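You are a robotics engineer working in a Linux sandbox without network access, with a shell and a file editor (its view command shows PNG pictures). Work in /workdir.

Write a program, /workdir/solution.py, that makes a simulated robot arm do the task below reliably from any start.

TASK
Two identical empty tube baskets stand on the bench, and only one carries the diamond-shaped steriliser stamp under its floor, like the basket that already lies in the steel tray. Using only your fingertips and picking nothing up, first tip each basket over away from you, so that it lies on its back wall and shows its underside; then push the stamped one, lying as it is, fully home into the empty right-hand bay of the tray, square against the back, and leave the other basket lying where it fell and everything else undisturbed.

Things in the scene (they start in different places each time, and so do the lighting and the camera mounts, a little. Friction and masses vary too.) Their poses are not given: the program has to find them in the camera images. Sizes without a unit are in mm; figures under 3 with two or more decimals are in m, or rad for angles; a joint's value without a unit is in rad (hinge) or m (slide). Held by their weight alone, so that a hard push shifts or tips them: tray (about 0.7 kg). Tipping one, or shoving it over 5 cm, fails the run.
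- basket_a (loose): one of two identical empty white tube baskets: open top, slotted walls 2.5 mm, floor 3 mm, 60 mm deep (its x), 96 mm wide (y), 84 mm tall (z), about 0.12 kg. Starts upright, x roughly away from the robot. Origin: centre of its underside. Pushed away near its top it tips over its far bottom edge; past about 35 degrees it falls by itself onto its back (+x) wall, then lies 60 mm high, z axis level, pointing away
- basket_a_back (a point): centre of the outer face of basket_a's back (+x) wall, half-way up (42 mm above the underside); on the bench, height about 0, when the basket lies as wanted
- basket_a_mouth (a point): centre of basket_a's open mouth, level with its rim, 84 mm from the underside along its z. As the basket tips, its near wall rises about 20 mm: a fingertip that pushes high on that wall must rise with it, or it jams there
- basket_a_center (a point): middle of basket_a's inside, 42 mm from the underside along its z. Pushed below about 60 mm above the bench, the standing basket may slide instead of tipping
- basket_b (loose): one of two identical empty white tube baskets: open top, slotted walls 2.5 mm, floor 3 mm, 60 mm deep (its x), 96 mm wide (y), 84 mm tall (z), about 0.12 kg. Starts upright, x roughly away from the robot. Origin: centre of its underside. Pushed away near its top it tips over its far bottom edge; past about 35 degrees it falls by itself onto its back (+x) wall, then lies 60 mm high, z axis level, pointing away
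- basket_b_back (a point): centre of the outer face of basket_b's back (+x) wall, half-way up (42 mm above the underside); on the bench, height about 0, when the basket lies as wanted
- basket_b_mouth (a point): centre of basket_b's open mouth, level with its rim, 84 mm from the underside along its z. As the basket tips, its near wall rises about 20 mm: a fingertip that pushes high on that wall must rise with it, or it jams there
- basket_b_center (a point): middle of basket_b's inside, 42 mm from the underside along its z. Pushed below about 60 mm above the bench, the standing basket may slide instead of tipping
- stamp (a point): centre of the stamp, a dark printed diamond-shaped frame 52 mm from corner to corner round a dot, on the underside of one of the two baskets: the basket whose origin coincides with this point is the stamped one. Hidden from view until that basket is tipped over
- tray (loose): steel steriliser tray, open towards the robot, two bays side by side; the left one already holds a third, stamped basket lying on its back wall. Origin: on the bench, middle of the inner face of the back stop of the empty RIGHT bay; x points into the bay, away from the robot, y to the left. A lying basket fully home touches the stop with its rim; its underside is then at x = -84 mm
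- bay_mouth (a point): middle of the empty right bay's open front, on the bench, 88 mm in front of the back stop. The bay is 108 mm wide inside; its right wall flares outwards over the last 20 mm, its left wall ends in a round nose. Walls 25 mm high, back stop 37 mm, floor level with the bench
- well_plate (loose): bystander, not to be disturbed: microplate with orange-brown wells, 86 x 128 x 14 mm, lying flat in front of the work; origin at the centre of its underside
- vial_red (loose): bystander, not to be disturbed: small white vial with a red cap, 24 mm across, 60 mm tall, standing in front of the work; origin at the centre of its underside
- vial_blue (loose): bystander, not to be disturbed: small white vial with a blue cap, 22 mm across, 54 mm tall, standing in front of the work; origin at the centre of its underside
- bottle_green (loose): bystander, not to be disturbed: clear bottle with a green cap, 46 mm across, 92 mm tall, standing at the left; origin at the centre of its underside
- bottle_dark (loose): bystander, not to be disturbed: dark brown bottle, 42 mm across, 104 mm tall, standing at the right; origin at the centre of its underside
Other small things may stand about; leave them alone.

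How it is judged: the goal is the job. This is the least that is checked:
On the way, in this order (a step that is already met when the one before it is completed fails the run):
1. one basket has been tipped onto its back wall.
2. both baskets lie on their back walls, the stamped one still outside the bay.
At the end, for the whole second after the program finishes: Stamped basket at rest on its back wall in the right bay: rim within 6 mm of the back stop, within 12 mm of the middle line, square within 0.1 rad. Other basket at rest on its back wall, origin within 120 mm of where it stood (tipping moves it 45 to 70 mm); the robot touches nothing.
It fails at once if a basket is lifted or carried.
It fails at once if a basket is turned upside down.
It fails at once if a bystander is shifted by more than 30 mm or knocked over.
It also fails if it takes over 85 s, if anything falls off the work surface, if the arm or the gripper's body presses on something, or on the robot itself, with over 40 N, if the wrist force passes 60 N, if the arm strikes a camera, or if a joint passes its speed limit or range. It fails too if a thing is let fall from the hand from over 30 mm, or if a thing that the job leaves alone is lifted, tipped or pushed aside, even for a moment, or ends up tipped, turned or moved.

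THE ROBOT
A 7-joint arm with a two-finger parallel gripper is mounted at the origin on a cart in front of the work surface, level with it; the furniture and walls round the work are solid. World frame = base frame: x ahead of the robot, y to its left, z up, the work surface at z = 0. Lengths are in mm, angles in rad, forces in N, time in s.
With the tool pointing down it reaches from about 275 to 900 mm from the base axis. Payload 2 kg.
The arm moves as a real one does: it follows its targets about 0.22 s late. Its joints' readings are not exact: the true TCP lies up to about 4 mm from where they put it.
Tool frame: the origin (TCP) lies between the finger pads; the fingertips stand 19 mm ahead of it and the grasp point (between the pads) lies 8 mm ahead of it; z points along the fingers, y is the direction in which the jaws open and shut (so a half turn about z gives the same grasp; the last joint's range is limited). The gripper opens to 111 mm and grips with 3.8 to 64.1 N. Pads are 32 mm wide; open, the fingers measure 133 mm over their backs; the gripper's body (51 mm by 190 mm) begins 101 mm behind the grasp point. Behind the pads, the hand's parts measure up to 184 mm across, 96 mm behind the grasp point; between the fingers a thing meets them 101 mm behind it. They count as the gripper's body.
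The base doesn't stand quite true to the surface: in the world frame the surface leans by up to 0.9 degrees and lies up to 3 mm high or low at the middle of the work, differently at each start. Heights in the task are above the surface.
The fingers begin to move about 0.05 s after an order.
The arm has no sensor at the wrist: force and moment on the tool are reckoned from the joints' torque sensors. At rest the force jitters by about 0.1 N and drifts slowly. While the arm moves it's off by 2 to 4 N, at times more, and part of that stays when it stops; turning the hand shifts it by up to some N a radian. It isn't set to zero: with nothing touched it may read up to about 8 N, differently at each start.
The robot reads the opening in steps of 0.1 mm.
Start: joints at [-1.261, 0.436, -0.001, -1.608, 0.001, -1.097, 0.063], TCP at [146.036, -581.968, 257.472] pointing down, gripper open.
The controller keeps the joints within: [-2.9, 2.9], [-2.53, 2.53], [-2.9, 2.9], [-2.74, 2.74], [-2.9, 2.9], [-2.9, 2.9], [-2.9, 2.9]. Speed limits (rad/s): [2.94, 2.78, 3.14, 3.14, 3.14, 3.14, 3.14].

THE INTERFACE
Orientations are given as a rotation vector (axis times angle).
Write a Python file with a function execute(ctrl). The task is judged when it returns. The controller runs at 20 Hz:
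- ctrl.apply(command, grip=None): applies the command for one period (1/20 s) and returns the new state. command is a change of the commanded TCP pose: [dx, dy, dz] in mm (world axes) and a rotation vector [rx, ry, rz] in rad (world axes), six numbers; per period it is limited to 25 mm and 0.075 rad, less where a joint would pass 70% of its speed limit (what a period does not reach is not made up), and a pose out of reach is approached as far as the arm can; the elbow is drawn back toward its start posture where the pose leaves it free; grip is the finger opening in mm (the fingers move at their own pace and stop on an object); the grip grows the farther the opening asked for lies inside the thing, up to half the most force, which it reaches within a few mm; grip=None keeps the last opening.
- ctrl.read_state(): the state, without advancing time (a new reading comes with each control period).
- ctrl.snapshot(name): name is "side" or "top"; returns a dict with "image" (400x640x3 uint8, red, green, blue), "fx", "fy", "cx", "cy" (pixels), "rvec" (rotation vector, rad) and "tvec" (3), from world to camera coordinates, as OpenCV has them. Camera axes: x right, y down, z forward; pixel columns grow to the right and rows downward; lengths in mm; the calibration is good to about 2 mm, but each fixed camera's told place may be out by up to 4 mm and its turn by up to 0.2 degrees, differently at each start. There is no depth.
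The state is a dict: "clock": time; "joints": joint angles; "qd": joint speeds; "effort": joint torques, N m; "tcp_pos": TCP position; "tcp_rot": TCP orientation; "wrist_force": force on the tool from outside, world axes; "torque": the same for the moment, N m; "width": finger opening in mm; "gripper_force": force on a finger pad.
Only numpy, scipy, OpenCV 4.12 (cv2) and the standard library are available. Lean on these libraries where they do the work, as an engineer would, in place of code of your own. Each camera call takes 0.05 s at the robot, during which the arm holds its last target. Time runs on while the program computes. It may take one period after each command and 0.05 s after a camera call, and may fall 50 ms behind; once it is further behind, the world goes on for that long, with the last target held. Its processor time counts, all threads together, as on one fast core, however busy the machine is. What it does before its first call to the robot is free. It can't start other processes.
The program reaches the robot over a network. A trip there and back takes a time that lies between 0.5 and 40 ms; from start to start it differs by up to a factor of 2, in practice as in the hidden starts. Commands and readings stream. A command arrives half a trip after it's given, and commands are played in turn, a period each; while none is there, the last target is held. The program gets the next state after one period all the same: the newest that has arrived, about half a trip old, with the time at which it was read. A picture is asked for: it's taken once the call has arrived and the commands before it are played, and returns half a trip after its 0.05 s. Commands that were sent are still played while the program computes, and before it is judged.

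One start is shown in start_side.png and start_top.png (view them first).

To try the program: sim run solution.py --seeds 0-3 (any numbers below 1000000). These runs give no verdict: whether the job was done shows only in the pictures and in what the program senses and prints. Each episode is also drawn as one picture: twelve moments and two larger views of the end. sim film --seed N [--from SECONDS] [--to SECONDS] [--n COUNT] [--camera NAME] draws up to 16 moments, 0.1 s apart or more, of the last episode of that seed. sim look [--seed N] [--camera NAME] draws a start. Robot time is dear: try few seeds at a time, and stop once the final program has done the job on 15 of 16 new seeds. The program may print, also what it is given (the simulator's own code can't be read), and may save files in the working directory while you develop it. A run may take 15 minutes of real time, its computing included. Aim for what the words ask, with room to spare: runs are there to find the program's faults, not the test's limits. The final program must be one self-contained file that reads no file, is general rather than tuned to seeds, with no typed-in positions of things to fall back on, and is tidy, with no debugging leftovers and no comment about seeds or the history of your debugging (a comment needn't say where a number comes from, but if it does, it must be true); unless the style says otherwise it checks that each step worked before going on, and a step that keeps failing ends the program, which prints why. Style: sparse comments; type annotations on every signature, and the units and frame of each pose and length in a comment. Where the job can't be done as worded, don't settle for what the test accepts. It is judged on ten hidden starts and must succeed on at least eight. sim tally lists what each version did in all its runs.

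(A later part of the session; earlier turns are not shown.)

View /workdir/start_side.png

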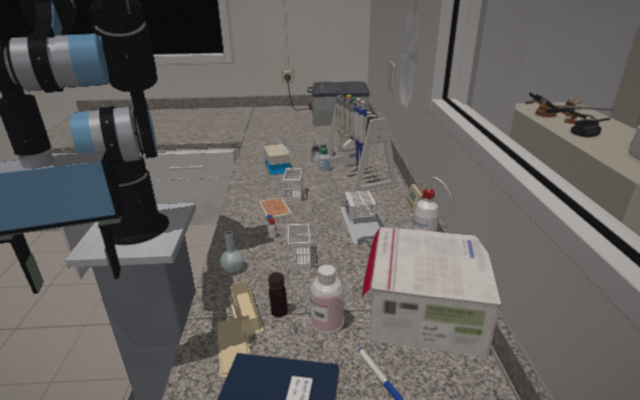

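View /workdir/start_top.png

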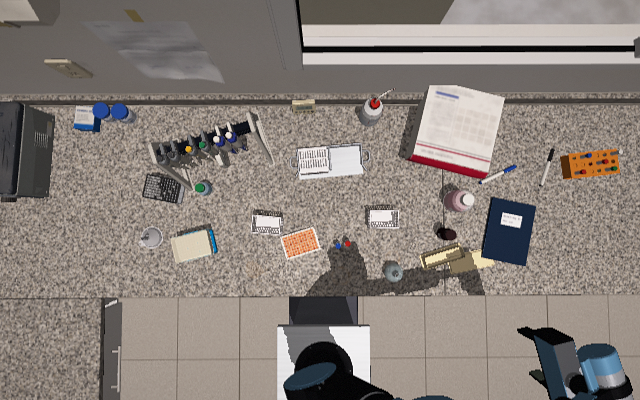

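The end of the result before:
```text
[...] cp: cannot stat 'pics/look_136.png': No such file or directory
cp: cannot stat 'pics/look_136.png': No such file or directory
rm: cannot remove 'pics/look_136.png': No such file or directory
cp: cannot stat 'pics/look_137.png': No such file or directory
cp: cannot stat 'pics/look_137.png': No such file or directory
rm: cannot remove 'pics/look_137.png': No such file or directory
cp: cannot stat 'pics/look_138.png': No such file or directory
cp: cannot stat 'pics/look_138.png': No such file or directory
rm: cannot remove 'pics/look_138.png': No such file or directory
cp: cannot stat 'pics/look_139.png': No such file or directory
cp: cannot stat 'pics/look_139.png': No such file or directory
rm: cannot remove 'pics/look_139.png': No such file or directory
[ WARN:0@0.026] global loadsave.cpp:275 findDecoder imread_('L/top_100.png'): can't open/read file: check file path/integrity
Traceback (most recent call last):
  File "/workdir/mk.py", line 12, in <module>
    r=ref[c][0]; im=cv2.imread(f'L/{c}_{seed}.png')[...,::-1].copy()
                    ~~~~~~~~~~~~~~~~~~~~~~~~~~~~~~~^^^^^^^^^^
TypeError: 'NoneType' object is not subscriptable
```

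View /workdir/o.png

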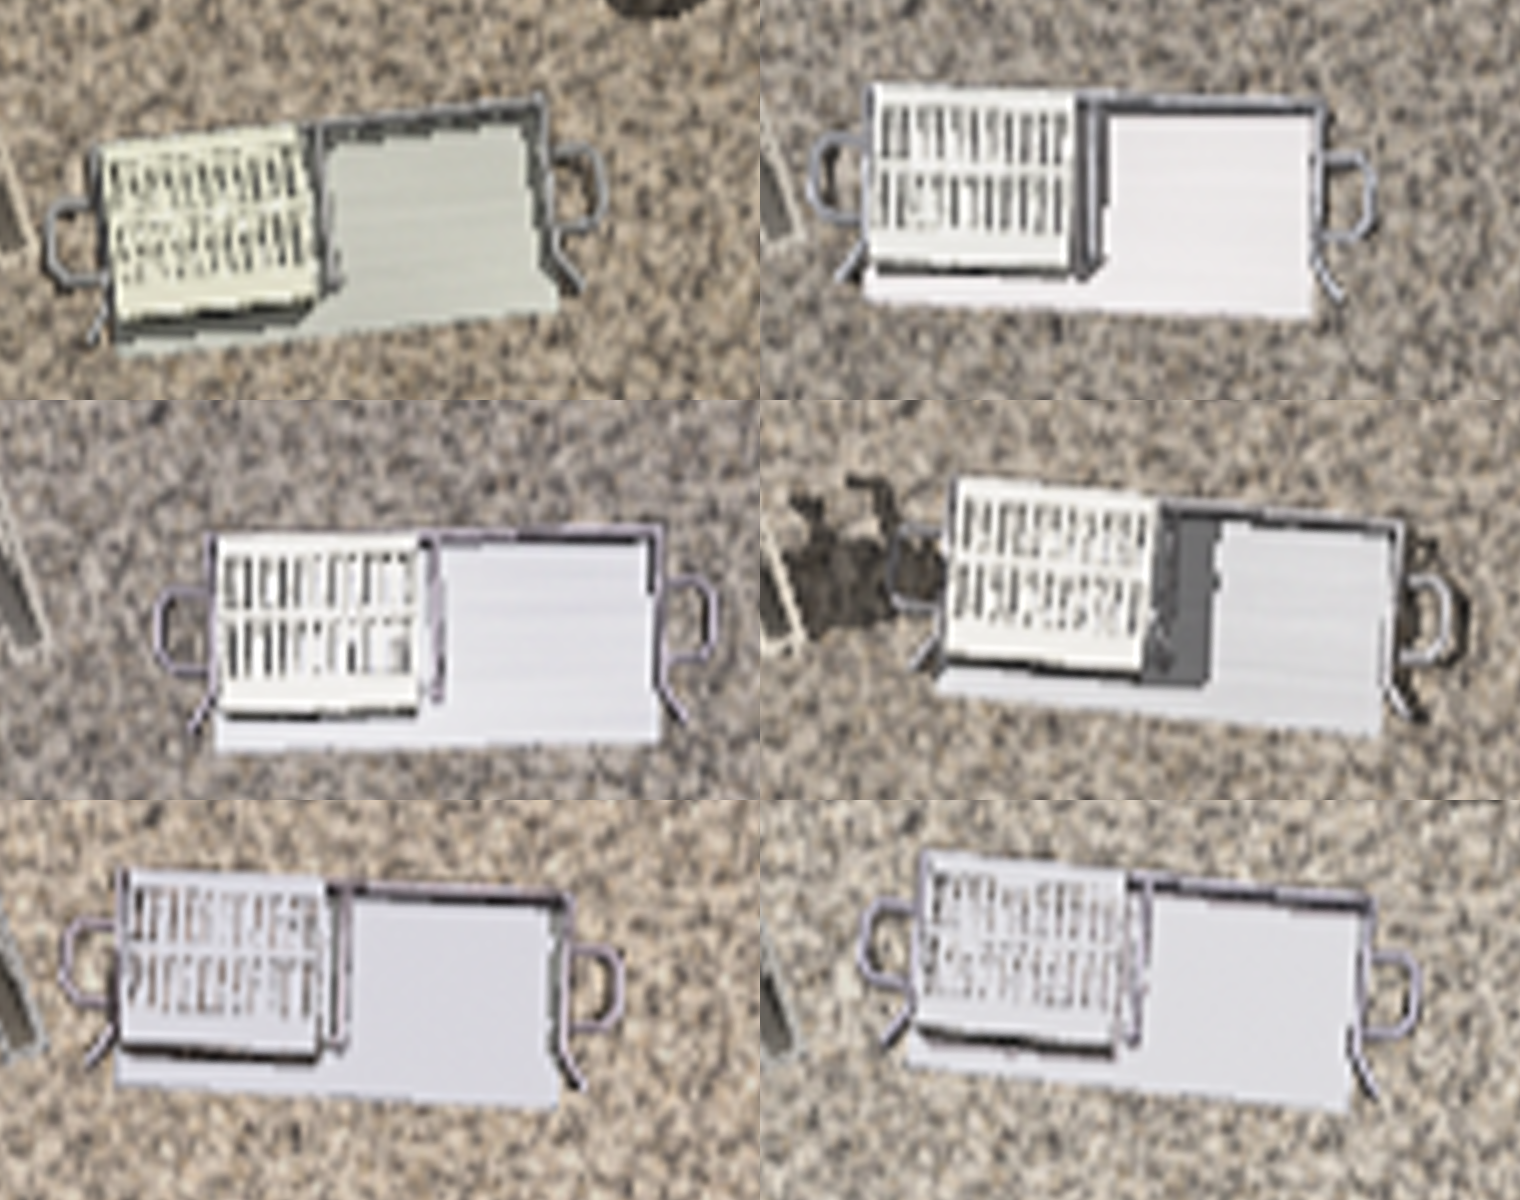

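```bash
cd /workdir; ls pics | wc -l; i=3; for s in $(seq 100 139); do for c in top side; do mv pics/look_$i.png L/${c}_$s.png; i=$((i+1)); done; done; ls pics; python3 mk.py
```

View /workdir/o.png

```text
82
look_1.png
look_2.png
100 top 560 [ 512.    9. 1407.] | 100 side 516 [  518. -1161.   673.] | 
101 top 586 [ 525.    8. 1424.] | 101 side 452 [  544. -1172.   681.] | 
102 top 579 [ 542.   -7. 1413.] | 102 side 413 [  546. -1180.   699.] | 
103 top 599 [ 531.  -18. 1413.] | 103 side 498 [  535. -1166.   678.] | 
104 top 621 [ 519.  -22. 1386.] | 104 side 530 [  541. -1153.   685.] | 
105 top 621 [ 527.   12. 1411.] | 105 side 531 [  532. -1182.   687.] | 
106 top 524 [ 512.  -19. 1391.] | 106 side 326 [  536. -1168.   680.] | 
107 top 576 [ 520.  -21. 1408.] | 107 side 481 [  530. -1157.   701.] | 
108 top 669 [ 518.  -11. 1395.] | 108 side 626 [  519. -1164.   705.] | 
109 top 642 [ 523.    6. 1386.] | 109 side 474 [  544. -1161.   673.] | 
110 top 517 [ 524.  -10. 1404.] | 110 side 341 [  526. -1180.   675.] | 
111 top 511 [ 547.  -11. 1389.] | 111 side 279 [  527. -1166.   682.] | 
112 top 635 [ 526.   -4. 1406.] | 112 side 435 [  538. -1180.   673.] | 
113 top 610 [ 549.    8. 1425.] | 113 side 517 [  514. -1168.   700.] | 
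114 top 588 [ 534.   -7. 1404.] | 114 side 446 [  534. -1164.   691.] | 
115 top 630 [ 531.  -11. 1403.] | 115 side 592 [  518. -1159.   696.] | 
116 top 595 [ 544.  -14. 1392.] | 116 side 498 [  537. -1185.   677.] | 
117 top 484 [ 549.  -24. 1421.] | 117 side 327 [  542. -1180.   690.] | 
118 top 564 [ 538.   -9. 1420.] | 118 side 502 [  521. -1148.   673.] | 
119 top 653 [ 520.  -11. 1410.] | 119 side 515 [  529. -1164.   702.] | 
120 top 590 [ 542.   -0. 1410.] | 120 side 577 [  515. -1179.   690.] | 
121 top 534 [ 513.   12. 1425.] | 121 side 332 [  535. -1160.   687.] | 
122 top 678 [ 519.    2. 1393.] | 122 side 645 [  533. -1149.   675.] | 
123 top 453 [5.230e+02 1.000e+00 1.406e+03] | 123 side 277 [  527. -1180.   683.] | 
124 top 647 [ 530.  -21. 1406.] | 124 side 529 [  545. -1159.   679.] | 
125 top 588 [ 549.  -22. 1409.] | 125 side 547 [  523. -1178.   688.] | 
126 top 714 [ 543.    3. 1395.] | 126 side 538 [  519. -1176.   671.] | 
127 top 590 [ 549.  -15. 1402.] | 127 side 409 [  536. -1173.   690.] | 
128 top 624 [ 530.   -0. 1398.] | 128 side 324 [  533. -1170.   704.] | 
129 top 647 [ 537.   12. 1391.] | 129 side 375 [  534. -1152.   703.] | 
130 top 597 [ 533.    6. 1410.] | 130 side 509 [  541. -1179.   676.] | 
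131 top 551 [ 513.   -0. 1420.] | 131 side 563 [  509. -1154.   681.] | 
132 top 543 [ 537.    6. 1414.] | 132 side 257 [  540. -1149.   684.] | 
133 top 489 [ 534.    5. 1414.] | 133 side 384 [  517. -1182.   692.] | 
134 top 539 [ 549.  -20. 1393.] | 134 side 355 [  510. -1150.   682.] | 
135 top 597 [ 520.   -2. 1424.] | 135 side 433 [  522. -1183.   669.] | 
136 top 531 [ 537.  -20. 1422.] | 136 side 461 [  528. -1177.   692.] | 
137 top 617 [ 525.   -0. 1397.] | 137 side 546 [  526. -1178.   675.] | 
138 top 652 [ 534.    5. 1407.] | 138 side 461 [  518. -1171.   688.] | 
139 top 582 [ 548.  -15. 1411.] | 139 side 354 [  527. -1175.   694.] |
```

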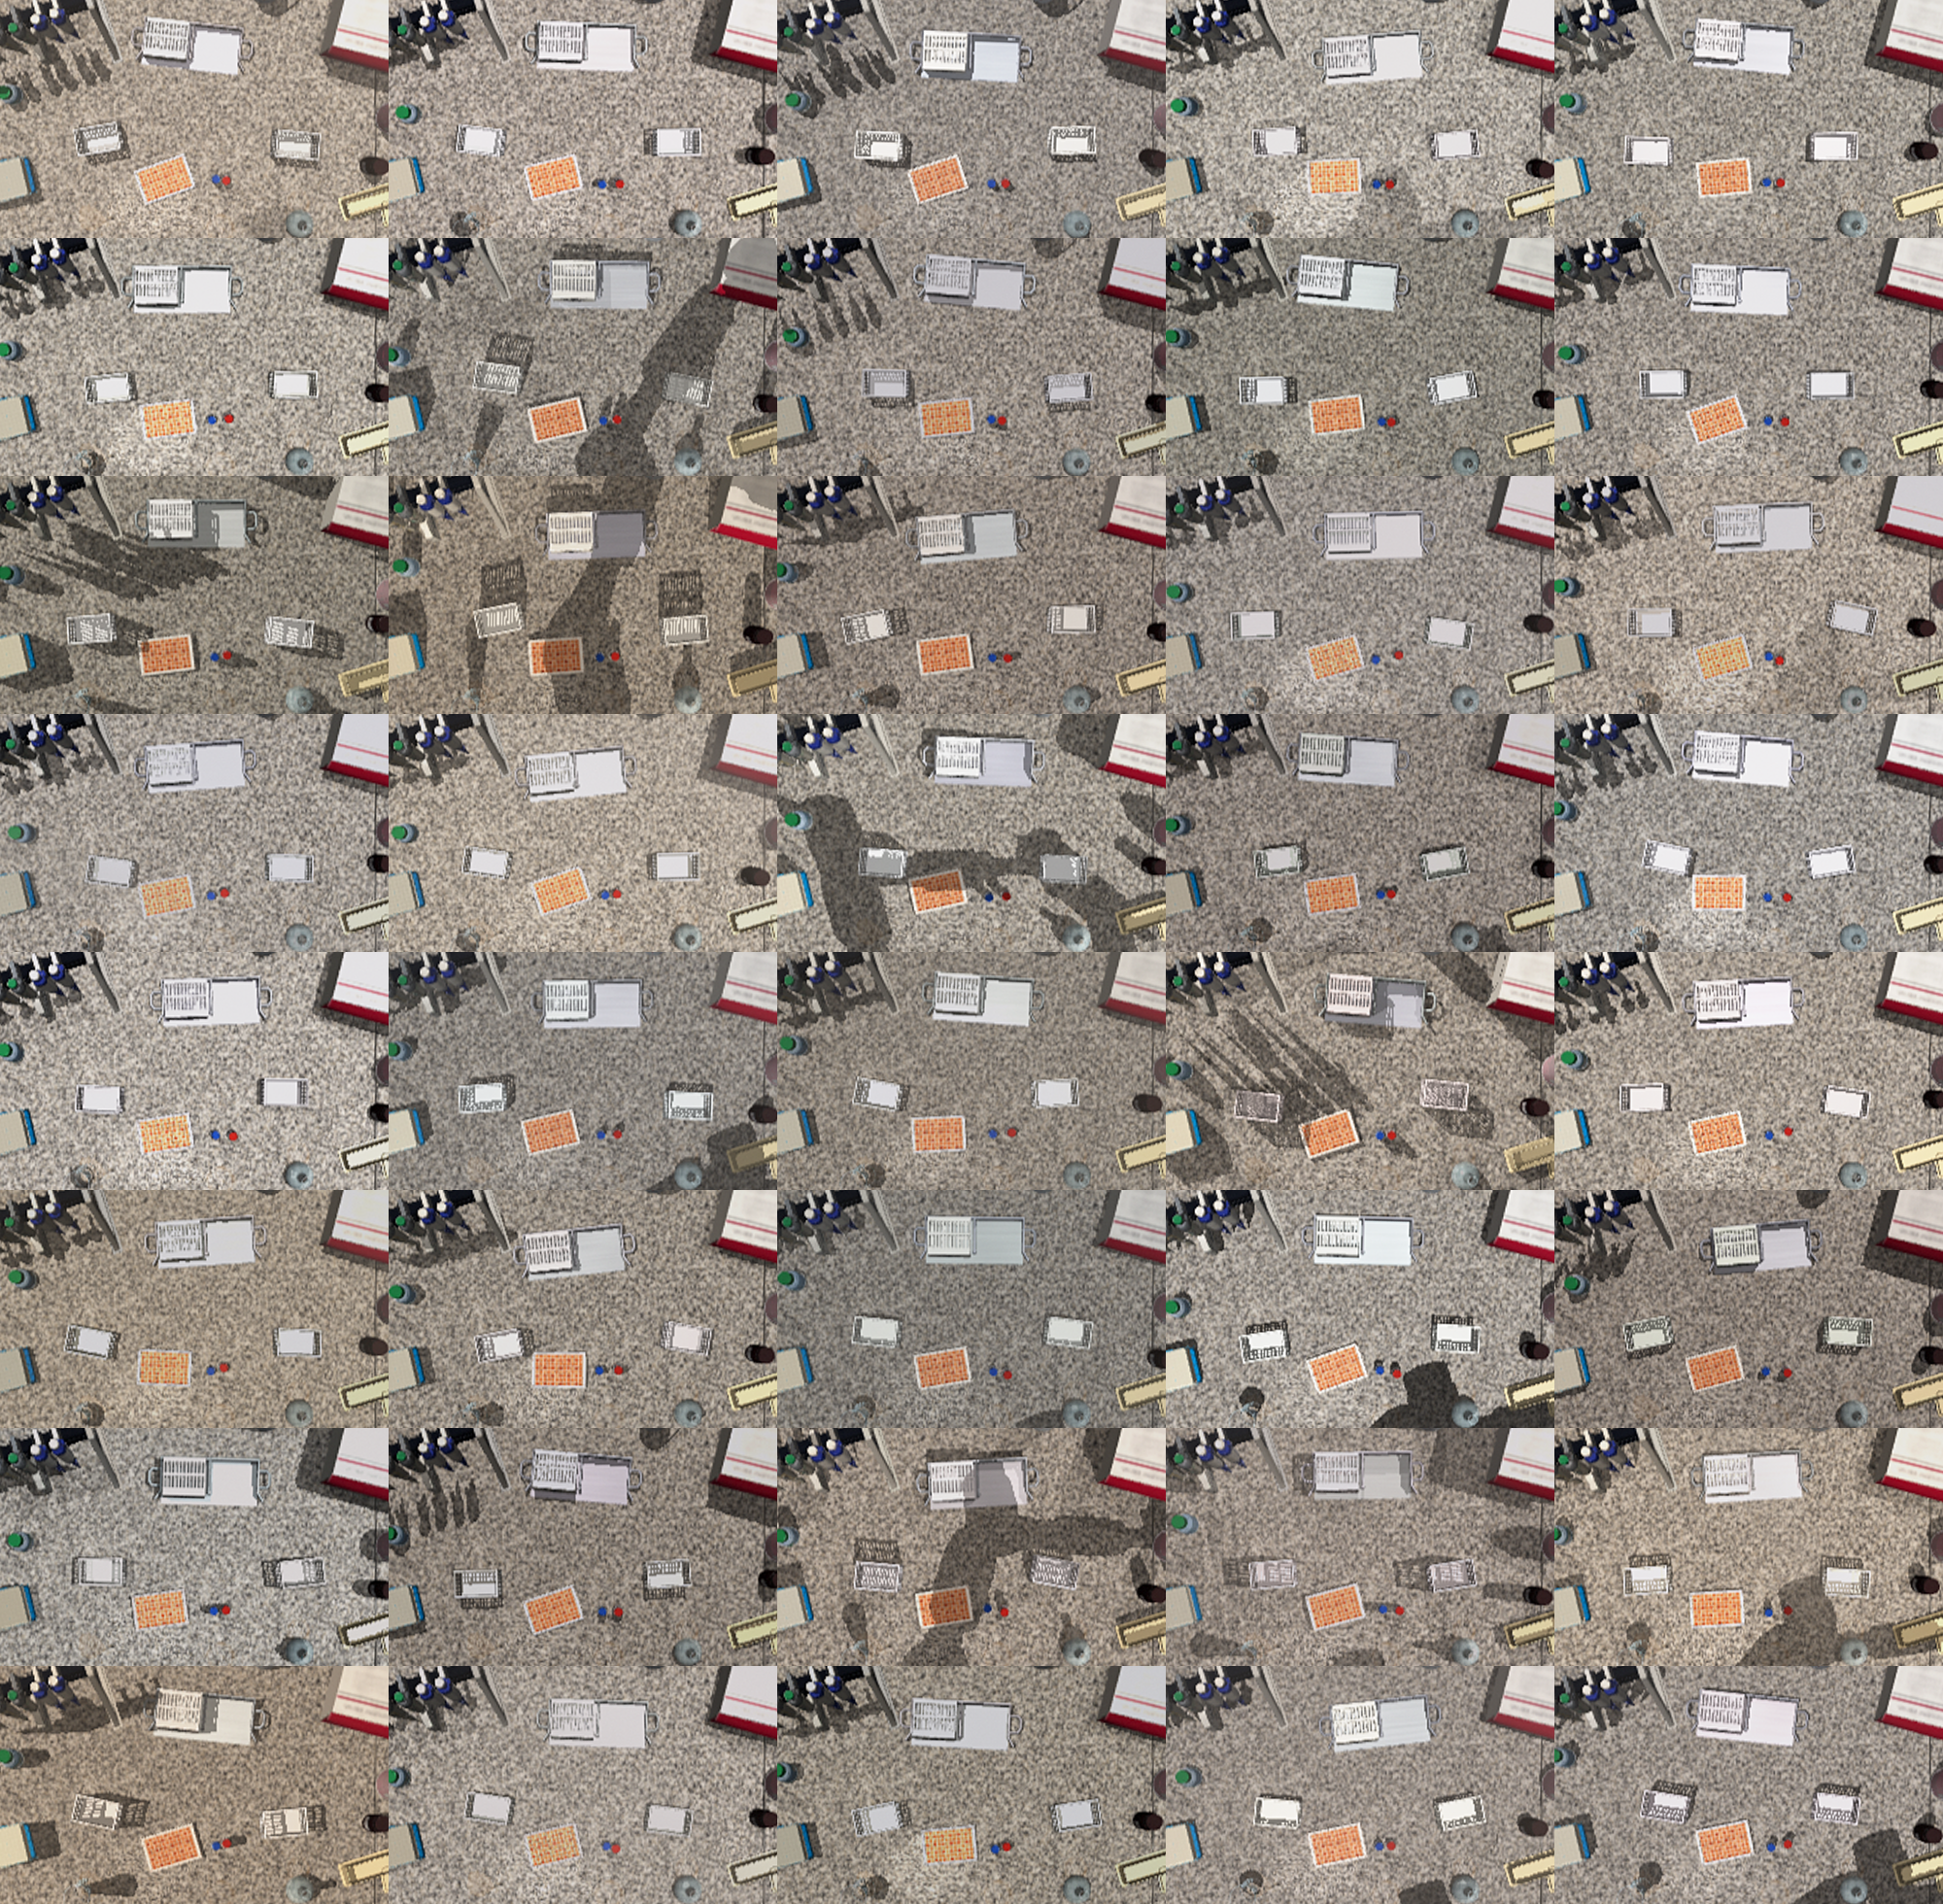

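```bash
cd /workdir; cat > vis.py <<'E'
import cv2
import numpy as np
from scipy.optimize import minimize
from scipy.ndimage import map_coordinates

def rot(a): return np.array([[np.cos(a),-np.sin(a)],[np.sin(a),np.cos(a)]])
def place(pose,pts):
    out=np.array(pts,float); out[...,:2]=out[...,:2]@rot(pose[2]).T+pose[:2]; return out
class View:
    def __init__(s,shot):
        s.shot=shot
        s.R=cv2.Rodrigues(np.asarray(shot["rvec"],float))[0]; s.t=np.ravel(shot["tvec"])
        s.K=np.array([[shot["fx"],0,shot["cx"]],[0,shot["fy"],shot["cy"]],[0,0,1]])
        s.eye=-s.R.T@s.t
        s.grey=shot["image"].astype('f4').mean(2)
        s.flat=s.grey/(cv2.GaussianBlur(s.grey,(0,0),4)+5)
    def sample(s,P,img=None):
        q=(P@s.R.T+s.t)@s.K.T
        return map_coordinates(s.flat if img is None else img,[q[...,1]/q[...,2],q[...,0]/q[...,2]],order=1,mode='nearest')
    def plane(s,pose,z,size,step):
        A=np.zeros((3,3)); A[:2,:2]=rot(pose[2])*step
        A[:,2]=place(pose,[-(size[0]//2)*step,-(size[1]//2)*step,z])
        H=s.R@A; H[:,2]+=s.t
        return cv2.warpPerspective(s.flat,s.K@H,size,flags=cv2.INTER_LINEAR|cv2.WARP_INVERSE_MAP,borderMode=cv2.BORDER_REPLICATE)
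def edge(x0,y0,x1,y1,z,w=1.):
    "rows: x y z nx ny w ; bright on left"
    d=np.array([x1-x0,y1-y0],float);L=np.hypot(*d);n=max(int(L/2),1)
    t=(np.arange(n)+.5)/n
    return np.c_[x0+t*d[0],y0+t*d[1],np.full(n,z),np.tile([-d[1]/L,d[0]/L,w],(n,1))]
def box(x0,x1,y0,y1,z,w=1.):
    return np.vstack([edge(x0,y0,x1,y0,z,w),edge(x1,y0,x1,y1,z,w),edge(x1,y1,x0,y1,z,w),edge(x0,y1,x0,y0,z,w)])
def shift(m,x,y): return m+[x,y,0,0,0,0]
GAP=2.;SOFT=.3
def score(v,m,pose):
    n=np.c_[m[:,3:5],np.zeros(len(m))]*GAP
    a,b=v.sample(place(pose,np.stack([m[:,:3]+n,m[:,:3]-n])))
    return np.tanh((a-b)/SOFT)@m[:,5]/abs(m[:,5]).sum()
def score_map(v,m,pose,half):
    step=2.;r=int(abs(m[:,:2]).max()/step)+2
    size=tuple(2*(int(h/step)+r)+1 for h in half)
    tot=0
    for z in np.unique(m[:,2]):
        im=v.plane(pose,z,size,step); e=m[m[:,2]==z]
        for ax in (0,1):
            k=np.zeros((2*r+1,2*r+1),'f4')
            ij=np.rint(e[:,:2]/step).astype(int)+r
            np.add.at(k,(ij[:,1],ij[:,0]),e[:,3+ax]*e[:,5])
            g=np.tanh(cv2.Sobel(im,-1,1-ax,ax,ksize=1)/SOFT)
            tot=tot+cv2.matchTemplate(g,k,cv2.TM_CCORR)
    return tot/abs(m[:,5]).sum()
def search(views,m,c,half,turn,avoid=()):
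    best=(-1,None)
    for a in c[2]+np.arange(-turn,turn+1e-6,.05):
        p=np.array([c[0],c[1],a])
        S=score_map(views[0],m,p,half)
        for v in views[1:]: S=S+cv2.dilate(score_map(v,m,p,half),np.ones((7,7)))
        j,i=np.indices(S.shape)
        xy=place(p,np.stack([i-S.shape[1]//2,j-S.shape[0]//2],-1)*2.)
        for q,rad in avoid: S[np.hypot(*(xy-q).transpose(2,0,1))<rad]=-1
        k=np.unravel_index(S.argmax(),S.shape)
        if S[k]>best[0]: best=(S[k],np.r_[xy[k],a])
    return best[1],best[0]/len(views)
def refine(v,m,p):
    r=minimize(lambda q:-score(v,m,q*[1,1,.02]),p/[1,1,.02],method='Nelder-Mead',options=dict(initial_simplex=p/[1,1,.02]+np.vstack([np.zeros(3),np.eye(3)]),xatol=.05,fatol=1e-4))
    return r.x*[1,1,.02],-r.fun
STAND=np.vstack([box(-30.75,30.75,-48.75,48.75,84),box(-26.75,26.75,-44.75,44.75,84,-.6)])
LYING=np.vstack([box(0,84,-48,48,60),box(18,46,-42,42,60,-.5),box(51,76,-42,42,60,-.5)])
TRAY=np.vstack([shift(LYING,-84,111),edge(-108,166,-108,-55,0),edge(-108,-55,-90,-55,0),edge(-90,166,-108,166,0)])
E
cat > t1.py <<'E'
from vis import *; import pickle,time
D=pickle.load(open('set.pkl','rb'))
acc={}
res=[]
for k,e in enumerate(D):
    t0=time.process_time()
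    T,S=View(e['top']),View(e['side'])
    p,s=search([T],shift(TRAY,50,-55),[650,0,0],(220,250),.25); p[:2]=place(p,[50,-55]); p,s2=refine(T,TRAY,p)
    av=[(place(p,[-50,55]),150)];o=[]
    for i in range(2):
        b,sb=search([T,S],STAND,[550,0,0],(180,350),.3,av); b,sb2=refine(T,STAND,b); b2,sb3=refine(S,STAND,b);av.append((b[:2],80)); o.append((b,sb,sb2,sb3,b2))
    _,s3=search([T,S],STAND,[550,0,0],(180,350),.3,av)
    o.sort(key=lambda a:-a[0][1])
    np.set_printoptions(precision=2,suppress=True,linewidth=200)
    print(k,p,'%.2f'%s2,*[f'{b} {a:.2f} {c:.2f} {d:.2f} {(b2-b)[:2].round()}' for b,a,c,d,b2 in o],'next %.2f t%.1f'%(s3,time.process_time()-t0))
    X,Y=np.meshgrid(np.arange(30,-130,-.25),np.arange(210,-100,-.25),indexing='ij')
    for z in(0,25,60): acc[z]=acc.get(z,0)+T.sample(place(p,np.stack([X,Y,X*0+z],-1)),T.grey)/len(D)
    res.append((p,o[0][0],o[1][0]))
pickle.dump(res,open('res.pkl','wb'))
ims=[]
for z in acc:
    im=cv2.cvtColor(np.clip((acc[z]-70)*1.6,0,255).astype('u1'),cv2.COLOR_GRAY2BGR)
    for x in range(20,-130,-10):
        for y in range(200,-100,-10): cv2.circle(im,((210-y)*4,(30-x)*4),1,(0,0,255) if x%50==0 or y%50==0 else (255,0,0),-1)
    ims.append(im)
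cv2.imwrite('o.png',np.vstack(ims))
E
OMP_NUM_THREADS=1 python3 t1.py
```

View /workdir/o.png

```text
0 [765.29 -23.44   0.11] 0.45 [496.73 208.19   0.02] 0.47 0.74 0.22 [6. 3.] [ 506.43 -230.01   -0.02] 0.50 0.58 0.44 [ 4. -5.] next 0.22 t0.8
1 [775.23 -30.02   0.  ] 0.43 [510.9  199.08  -0.07] 0.41 0.58 0.37 [-3. 10.] [ 503.16 -186.38    0.05] 0.51 0.55 0.49 [-3.  1.] next 0.24 t0.8
2 [754.54 -80.21   0.02] 0.37 [487.29 199.95   0.02] 0.47 0.58 0.36 [4. 2.] [ 513.56 -231.86   -0.15] 0.49 0.48 0.50 [ 2. -9.] next 0.25 t0.8
3 [761.57 -72.38  -0.11] 0.46 [512.08 221.87  -0.15] 0.48 0.59 0.35 [-4.  7.] [ 499.01 -197.94   -0.19] 0.52 0.55 0.51 [-3. -3.] next 0.19 t0.8
4 [771.59 -39.02  -0.09] 0.32 [486.8  200.36  -0.2 ] 0.45 0.52 0.38 [-3.  6.] [ 485.88 -180.42   -0.12] 0.50 0.41 0.63 [-1. -3.] next 0.20 t0.7
5 [778.39 -55.77  -0.09] 0.34 [506.81 204.02   0.01] 0.38 0.36 0.38 [1. 5.] [ 516.92 -203.82   -0.16] 0.46 0.44 0.49 [2. 2.] next 0.17 t0.8
6 [781.49 -51.56  -0.11] 0.44 [527.84 214.16   0.18] 0.43 0.64 0.37 [-4.  9.] [ 515.46 -224.91   -0.1 ] 0.55 0.61 0.49 [-3.  1.] next 0.19 t0.8
7 [784.1  -62.03  -0.04] 0.48 [525.93 227.95  -0.12] 0.42 0.51 0.41 [-5.  9.] [ 521.31 -208.69    0.03] 0.51 0.61 0.45 [-2.  1.] next 0.22 t0.8
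8 [760.47 -53.01  -0.06] 0.50 [516.06 206.53  -0.07] 0.43 0.61 0.36 [-4. 11.] [ 527.4  -222.24    0.02] 0.57 0.66 0.48 [-3.  1.] next 0.21 t0.7
9 [765.46 -78.33   0.09] 0.39 [523.17 186.8    0.07] 0.33 0.39 0.37 [-4.  8.] [ 515.3  -211.34    0.11] 0.47 0.47 0.52 [-3.  1.] next 0.23 t0.8
10 [787.23 -43.    -0.05] 0.40 [503.85 222.84  -0.05] 0.46 0.55 0.37 [-4.  9.] [ 514.43 -191.2    -0.02] 0.54 0.62 0.51 [-4.  2.] next 0.23 t0.8
11 [774.68 -24.48  -0.01] 0.40 [504.6  192.37   0.1 ] 0.44 0.53 0.38 [-4.  9.] [ 512.53 -220.12    0.01] 0.45 0.48 0.47 [-4.  1.] next 0.21 t0.8
12 [785.89 -90.81   0.  ] 0.46 [526.57 188.54  -0.14] 0.52 0.70 0.41 [-4.  8.] [ 500.55 -232.74   -0.21] 0.43 0.48 0.31 [-3.  0.] next 0.24 t0.9
13 [784.74 -63.18  -0.1 ] 0.42 [515.64 190.92  -0.02] 0.41 0.59 0.32 [-5.  8.] [ 505.34 -216.23    0.08] 0.46 0.47 0.50 [-3.  1.] next 0.21 t0.8
14 [790.85 -25.8   -0.04] 0.45 [498.81 215.81   0.01] 0.39 0.46 0.35 [-4.  9.] [ 505.45 -202.31    0.19] 0.55 0.62 0.54 [-3.  1.] next 0.24 t0.9
15 [772.94 -34.19  -0.03] 0.40 [511.98 191.19   0.01] 0.50 0.68 0.45 [-4.  9.] [ 508.38 -181.95    0.01] 0.45 0.36 0.52 [-2.  3.] next 0.24 t0.8
16 [791.13 -54.85   0.06] 0.42 [498.2  229.98   0.09] 0.53 0.73 0.34 [-4.  7.] [ 491.68 -210.01   -0.1 ] 0.57 0.67 0.46 [-3.  1.] next 0.24 t0.8
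17 [757.57 -83.16   0.02] 0.45 [518.55 186.57   0.2 ] 0.53 0.74 0.36 [-5.  8.] [ 496.91 -224.72    0.09] 0.64 0.71 0.57 [-3.  0.] next 0.23 t0.8
18 [755.96 -39.54   0.07] 0.46 [503.27 233.3    0.21] 0.46 0.60 0.35 [-4.  9.] [ 518.88 -221.38    0.03] 0.50 0.56 0.47 [-3.  1.] next 0.23 t0.8
19 [757.   -84.14   0.02] 0.45 [506.54 236.5    0.03] 0.46 0.58 0.38 [-3.  9.] [ 488.79 -196.67   -0.15] 0.53 0.47 0.61 [-3.  2.] next 0.20 t0.8
20 [776.76 -85.11   0.04] 0.33 [513.78 216.93   0.01] 0.32 0.54 0.35 [-5.  8.] [ 523.86 -229.65   -0.22] 0.55 0.57 0.51 [-4.  0.] next 0.19 t0.8
21 [783.86 -49.19   0.13] 0.31 [488.01 187.8   -0.14] 0.37 0.42 0.39 [-4.  9.] [ 496.36 -211.13   -0.01] 0.43 0.46 0.49 [-3.  0.] next 0.21 t0.9
22 [759.35 -34.69   0.09] 0.30 [508.76 214.08  -0.15] 0.38 0.48 0.33 [-4. 10.] [ 500.27 -209.35    0.02] 0.40 0.44 0.43 [-4.  3.] next 0.18 t1.0
23 [780.89 -83.21  -0.04] 0.44 [508.94 197.34  -0.07] 0.36 0.63 0.15 [-5.  3.] [ 494.84 -204.99   -0.04] 0.28 0.48 0.14 [-4. -0.] next 0.22 t0.8
24 [790.6  -25.5   -0.02] 0.47 [509.61 183.04   0.12] 0.41 0.56 0.37 [-4.  8.] [ 504.81 -187.11    0.18] 0.57 0.63 0.51 [-3.  1.] next 0.20 t0.8
25 [792.85 -39.89  -0.03] 0.43 [518.87 182.31  -0.21] 0.42 0.54 0.36 [-4.  8.] [ 509.86 -181.85    0.16] 0.57 0.59 0.58 [-3.  2.] next 0.22 t0.8
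26 [782.77 -90.61   0.05] 0.39 [511.42 212.09  -0.06] 0.32 0.41 0.28 [-4.  8.] [ 527.68 -200.61   -0.02] 0.41 0.48 0.43 [-4.  2.] next 0.21 t0.9
27 [774.86 -73.06   0.02] 0.45 [512.12 225.03   0.07] 0.46 0.64 0.39 [-4.  9.] [ 495.76 -233.83   -0.04] 0.59 0.70 0.46 [-3. -1.] next 0.23 t0.8
28 [780.33 -81.51  -0.07] 0.44 [521.06 208.91  -0.19] 0.44 0.54 0.42 [-4.  6.] [ 524.11 -184.55    0.06] 0.46 0.47 0.54 [-3.  1.] next 0.26 t0.9
29 [776.76 -89.85  -0.07] 0.53 [495.57 226.18  -0.11] 0.55 0.79 0.36 [-3.  9.] [ 520.44 -185.91   -0.1 ] 0.61 0.72 0.54 [-3.  1.] next 0.24 t0.9
30 [784.98 -35.67   0.11] 0.37 [515.36 233.1    0.04] 0.41 0.56 0.35 [-4.  8.] [ 505.77 -216.45   -0.16] 0.48 0.51 0.49 [-4.  1.] next 0.22 t0.8
31 [776.28 -76.51   0.06] 0.37 [500.86 232.99  -0.19] 0.47 0.57 0.43 [-4.  8.] [ 500.13 -229.78   -0.04] 0.49 0.40 0.58 [-4.  0.] next 0.25 t0.8
32 [754.23 -29.16   0.1 ] 0.44 [493.32 187.02   0.19] 0.44 0.58 0.36 [-4.  9.] [ 509.02 -228.56   -0.18] 0.44 0.45 0.51 [-4.  0.] next 0.22 t0.8
33 [775.66 -60.63  -0.02] 0.35 [523.41 210.87  -0.12] 0.44 0.61 0.34 [-4.  9.] [ 521.62 -214.34   -0.13] 0.52 0.54 0.54 [-3. -0.] next 0.23 t0.9
34 [782.83 -53.87   0.04] 0.35 [491.   213.26   0.15] 0.54 0.71 0.44 [-4.  9.] [ 507.4  -212.75   -0.07] 0.58 0.59 0.60 [-3.  2.] next 0.21 t0.8
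35 [768.75 -77.21   0.11] 0.55 [520.  224.7   0.2] 0.45 0.67 0.26 [-4.  8.] [ 524.47 -220.09   -0.06] 0.53 0.61 0.46 [-3. -1.] next 0.25 t0.8
36 [772.64 -87.57   0.01] 0.50 [518.43 205.81   0.01] 0.44 0.49 0.36 [-3.  6.] [ 516.32 -236.35    0.11] 0.54 0.59 0.49 [-3.  1.] next 0.20 t0.8
37 [773.42 -51.23  -0.1 ] 0.42 [491.59 234.58   0.02] 0.50 0.68 0.34 [-3. 11.] [ 513.6  -186.99    0.07] 0.48 0.56 0.48 [-3.  1.] next 0.23 t0.8
38 [773.79 -62.88   0.1 ] 0.39 [508.08 208.36  -0.08] 0.48 0.74 0.30 [-4.  4.] [ 517.4  -184.59   -0.19] 0.36 0.45 0.34 [-3.  0.] next 0.25 t0.8
39 [785.6  -57.99   0.02] 0.42 [512.37 193.51   0.08] 0.39 0.58 0.25 [-4.  6.] [ 510.48 -202.61    0.16] 0.48 0.62 0.34 [-3. -0.] next 0.21 t0.8
40 [785.12 -58.57   0.07] 0.37 [500.37 225.15   0.07] 0.47 0.60 0.40 [-4. 10.] [ 495.42 -216.72   -0.08] 0.54 0.57 0.59 [-3.  0.] next 0.25 t0.8
41 [770.   -79.46  -0.1 ] 0.43 [512.58 217.7   -0.21] 0.49 0.68 0.32 [-4. 10.] [ 488.47 -198.23    0.1 ] 0.54 0.64 0.49 [-2.  1.] next 0.22 t0.8
42 [756.31 -96.25  -0.06] 0.29 [521.58 208.97  -0.16] 0.42 0.55 0.33 [-4.  8.] [ 494.23 -190.75   -0.12] 0.46 0.46 0.51 [-3.  0.] next 0.19 t0.9
43 [757.52 -29.52  -0.04] 0.39 [498.01 210.89   0.21] 0.37 0.49 0.36 [-4.  9.] [ 505.47 -232.53    0.15] 0.51 0.52 0.52 [-3.  0.] next 0.22 t0.8
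44 [766.52 -94.48   0.11] 0.38 [511.25 183.78  -0.1 ] 0.46 0.62 0.39 [-4.  6.] [ 511.31 -221.25    0.21] 0.62 0.66 0.57 [-3.  1.] next 0.21 t0.8
45 [774.69 -51.04  -0.06] 0.48 [526.07 185.57  -0.17] 0.51 0.64 0.42 [-4.  9.] [ 521.93 -193.58   -0.13] 0.54 0.58 0.57 [-3.  1.] next 0.25 t0.8
```

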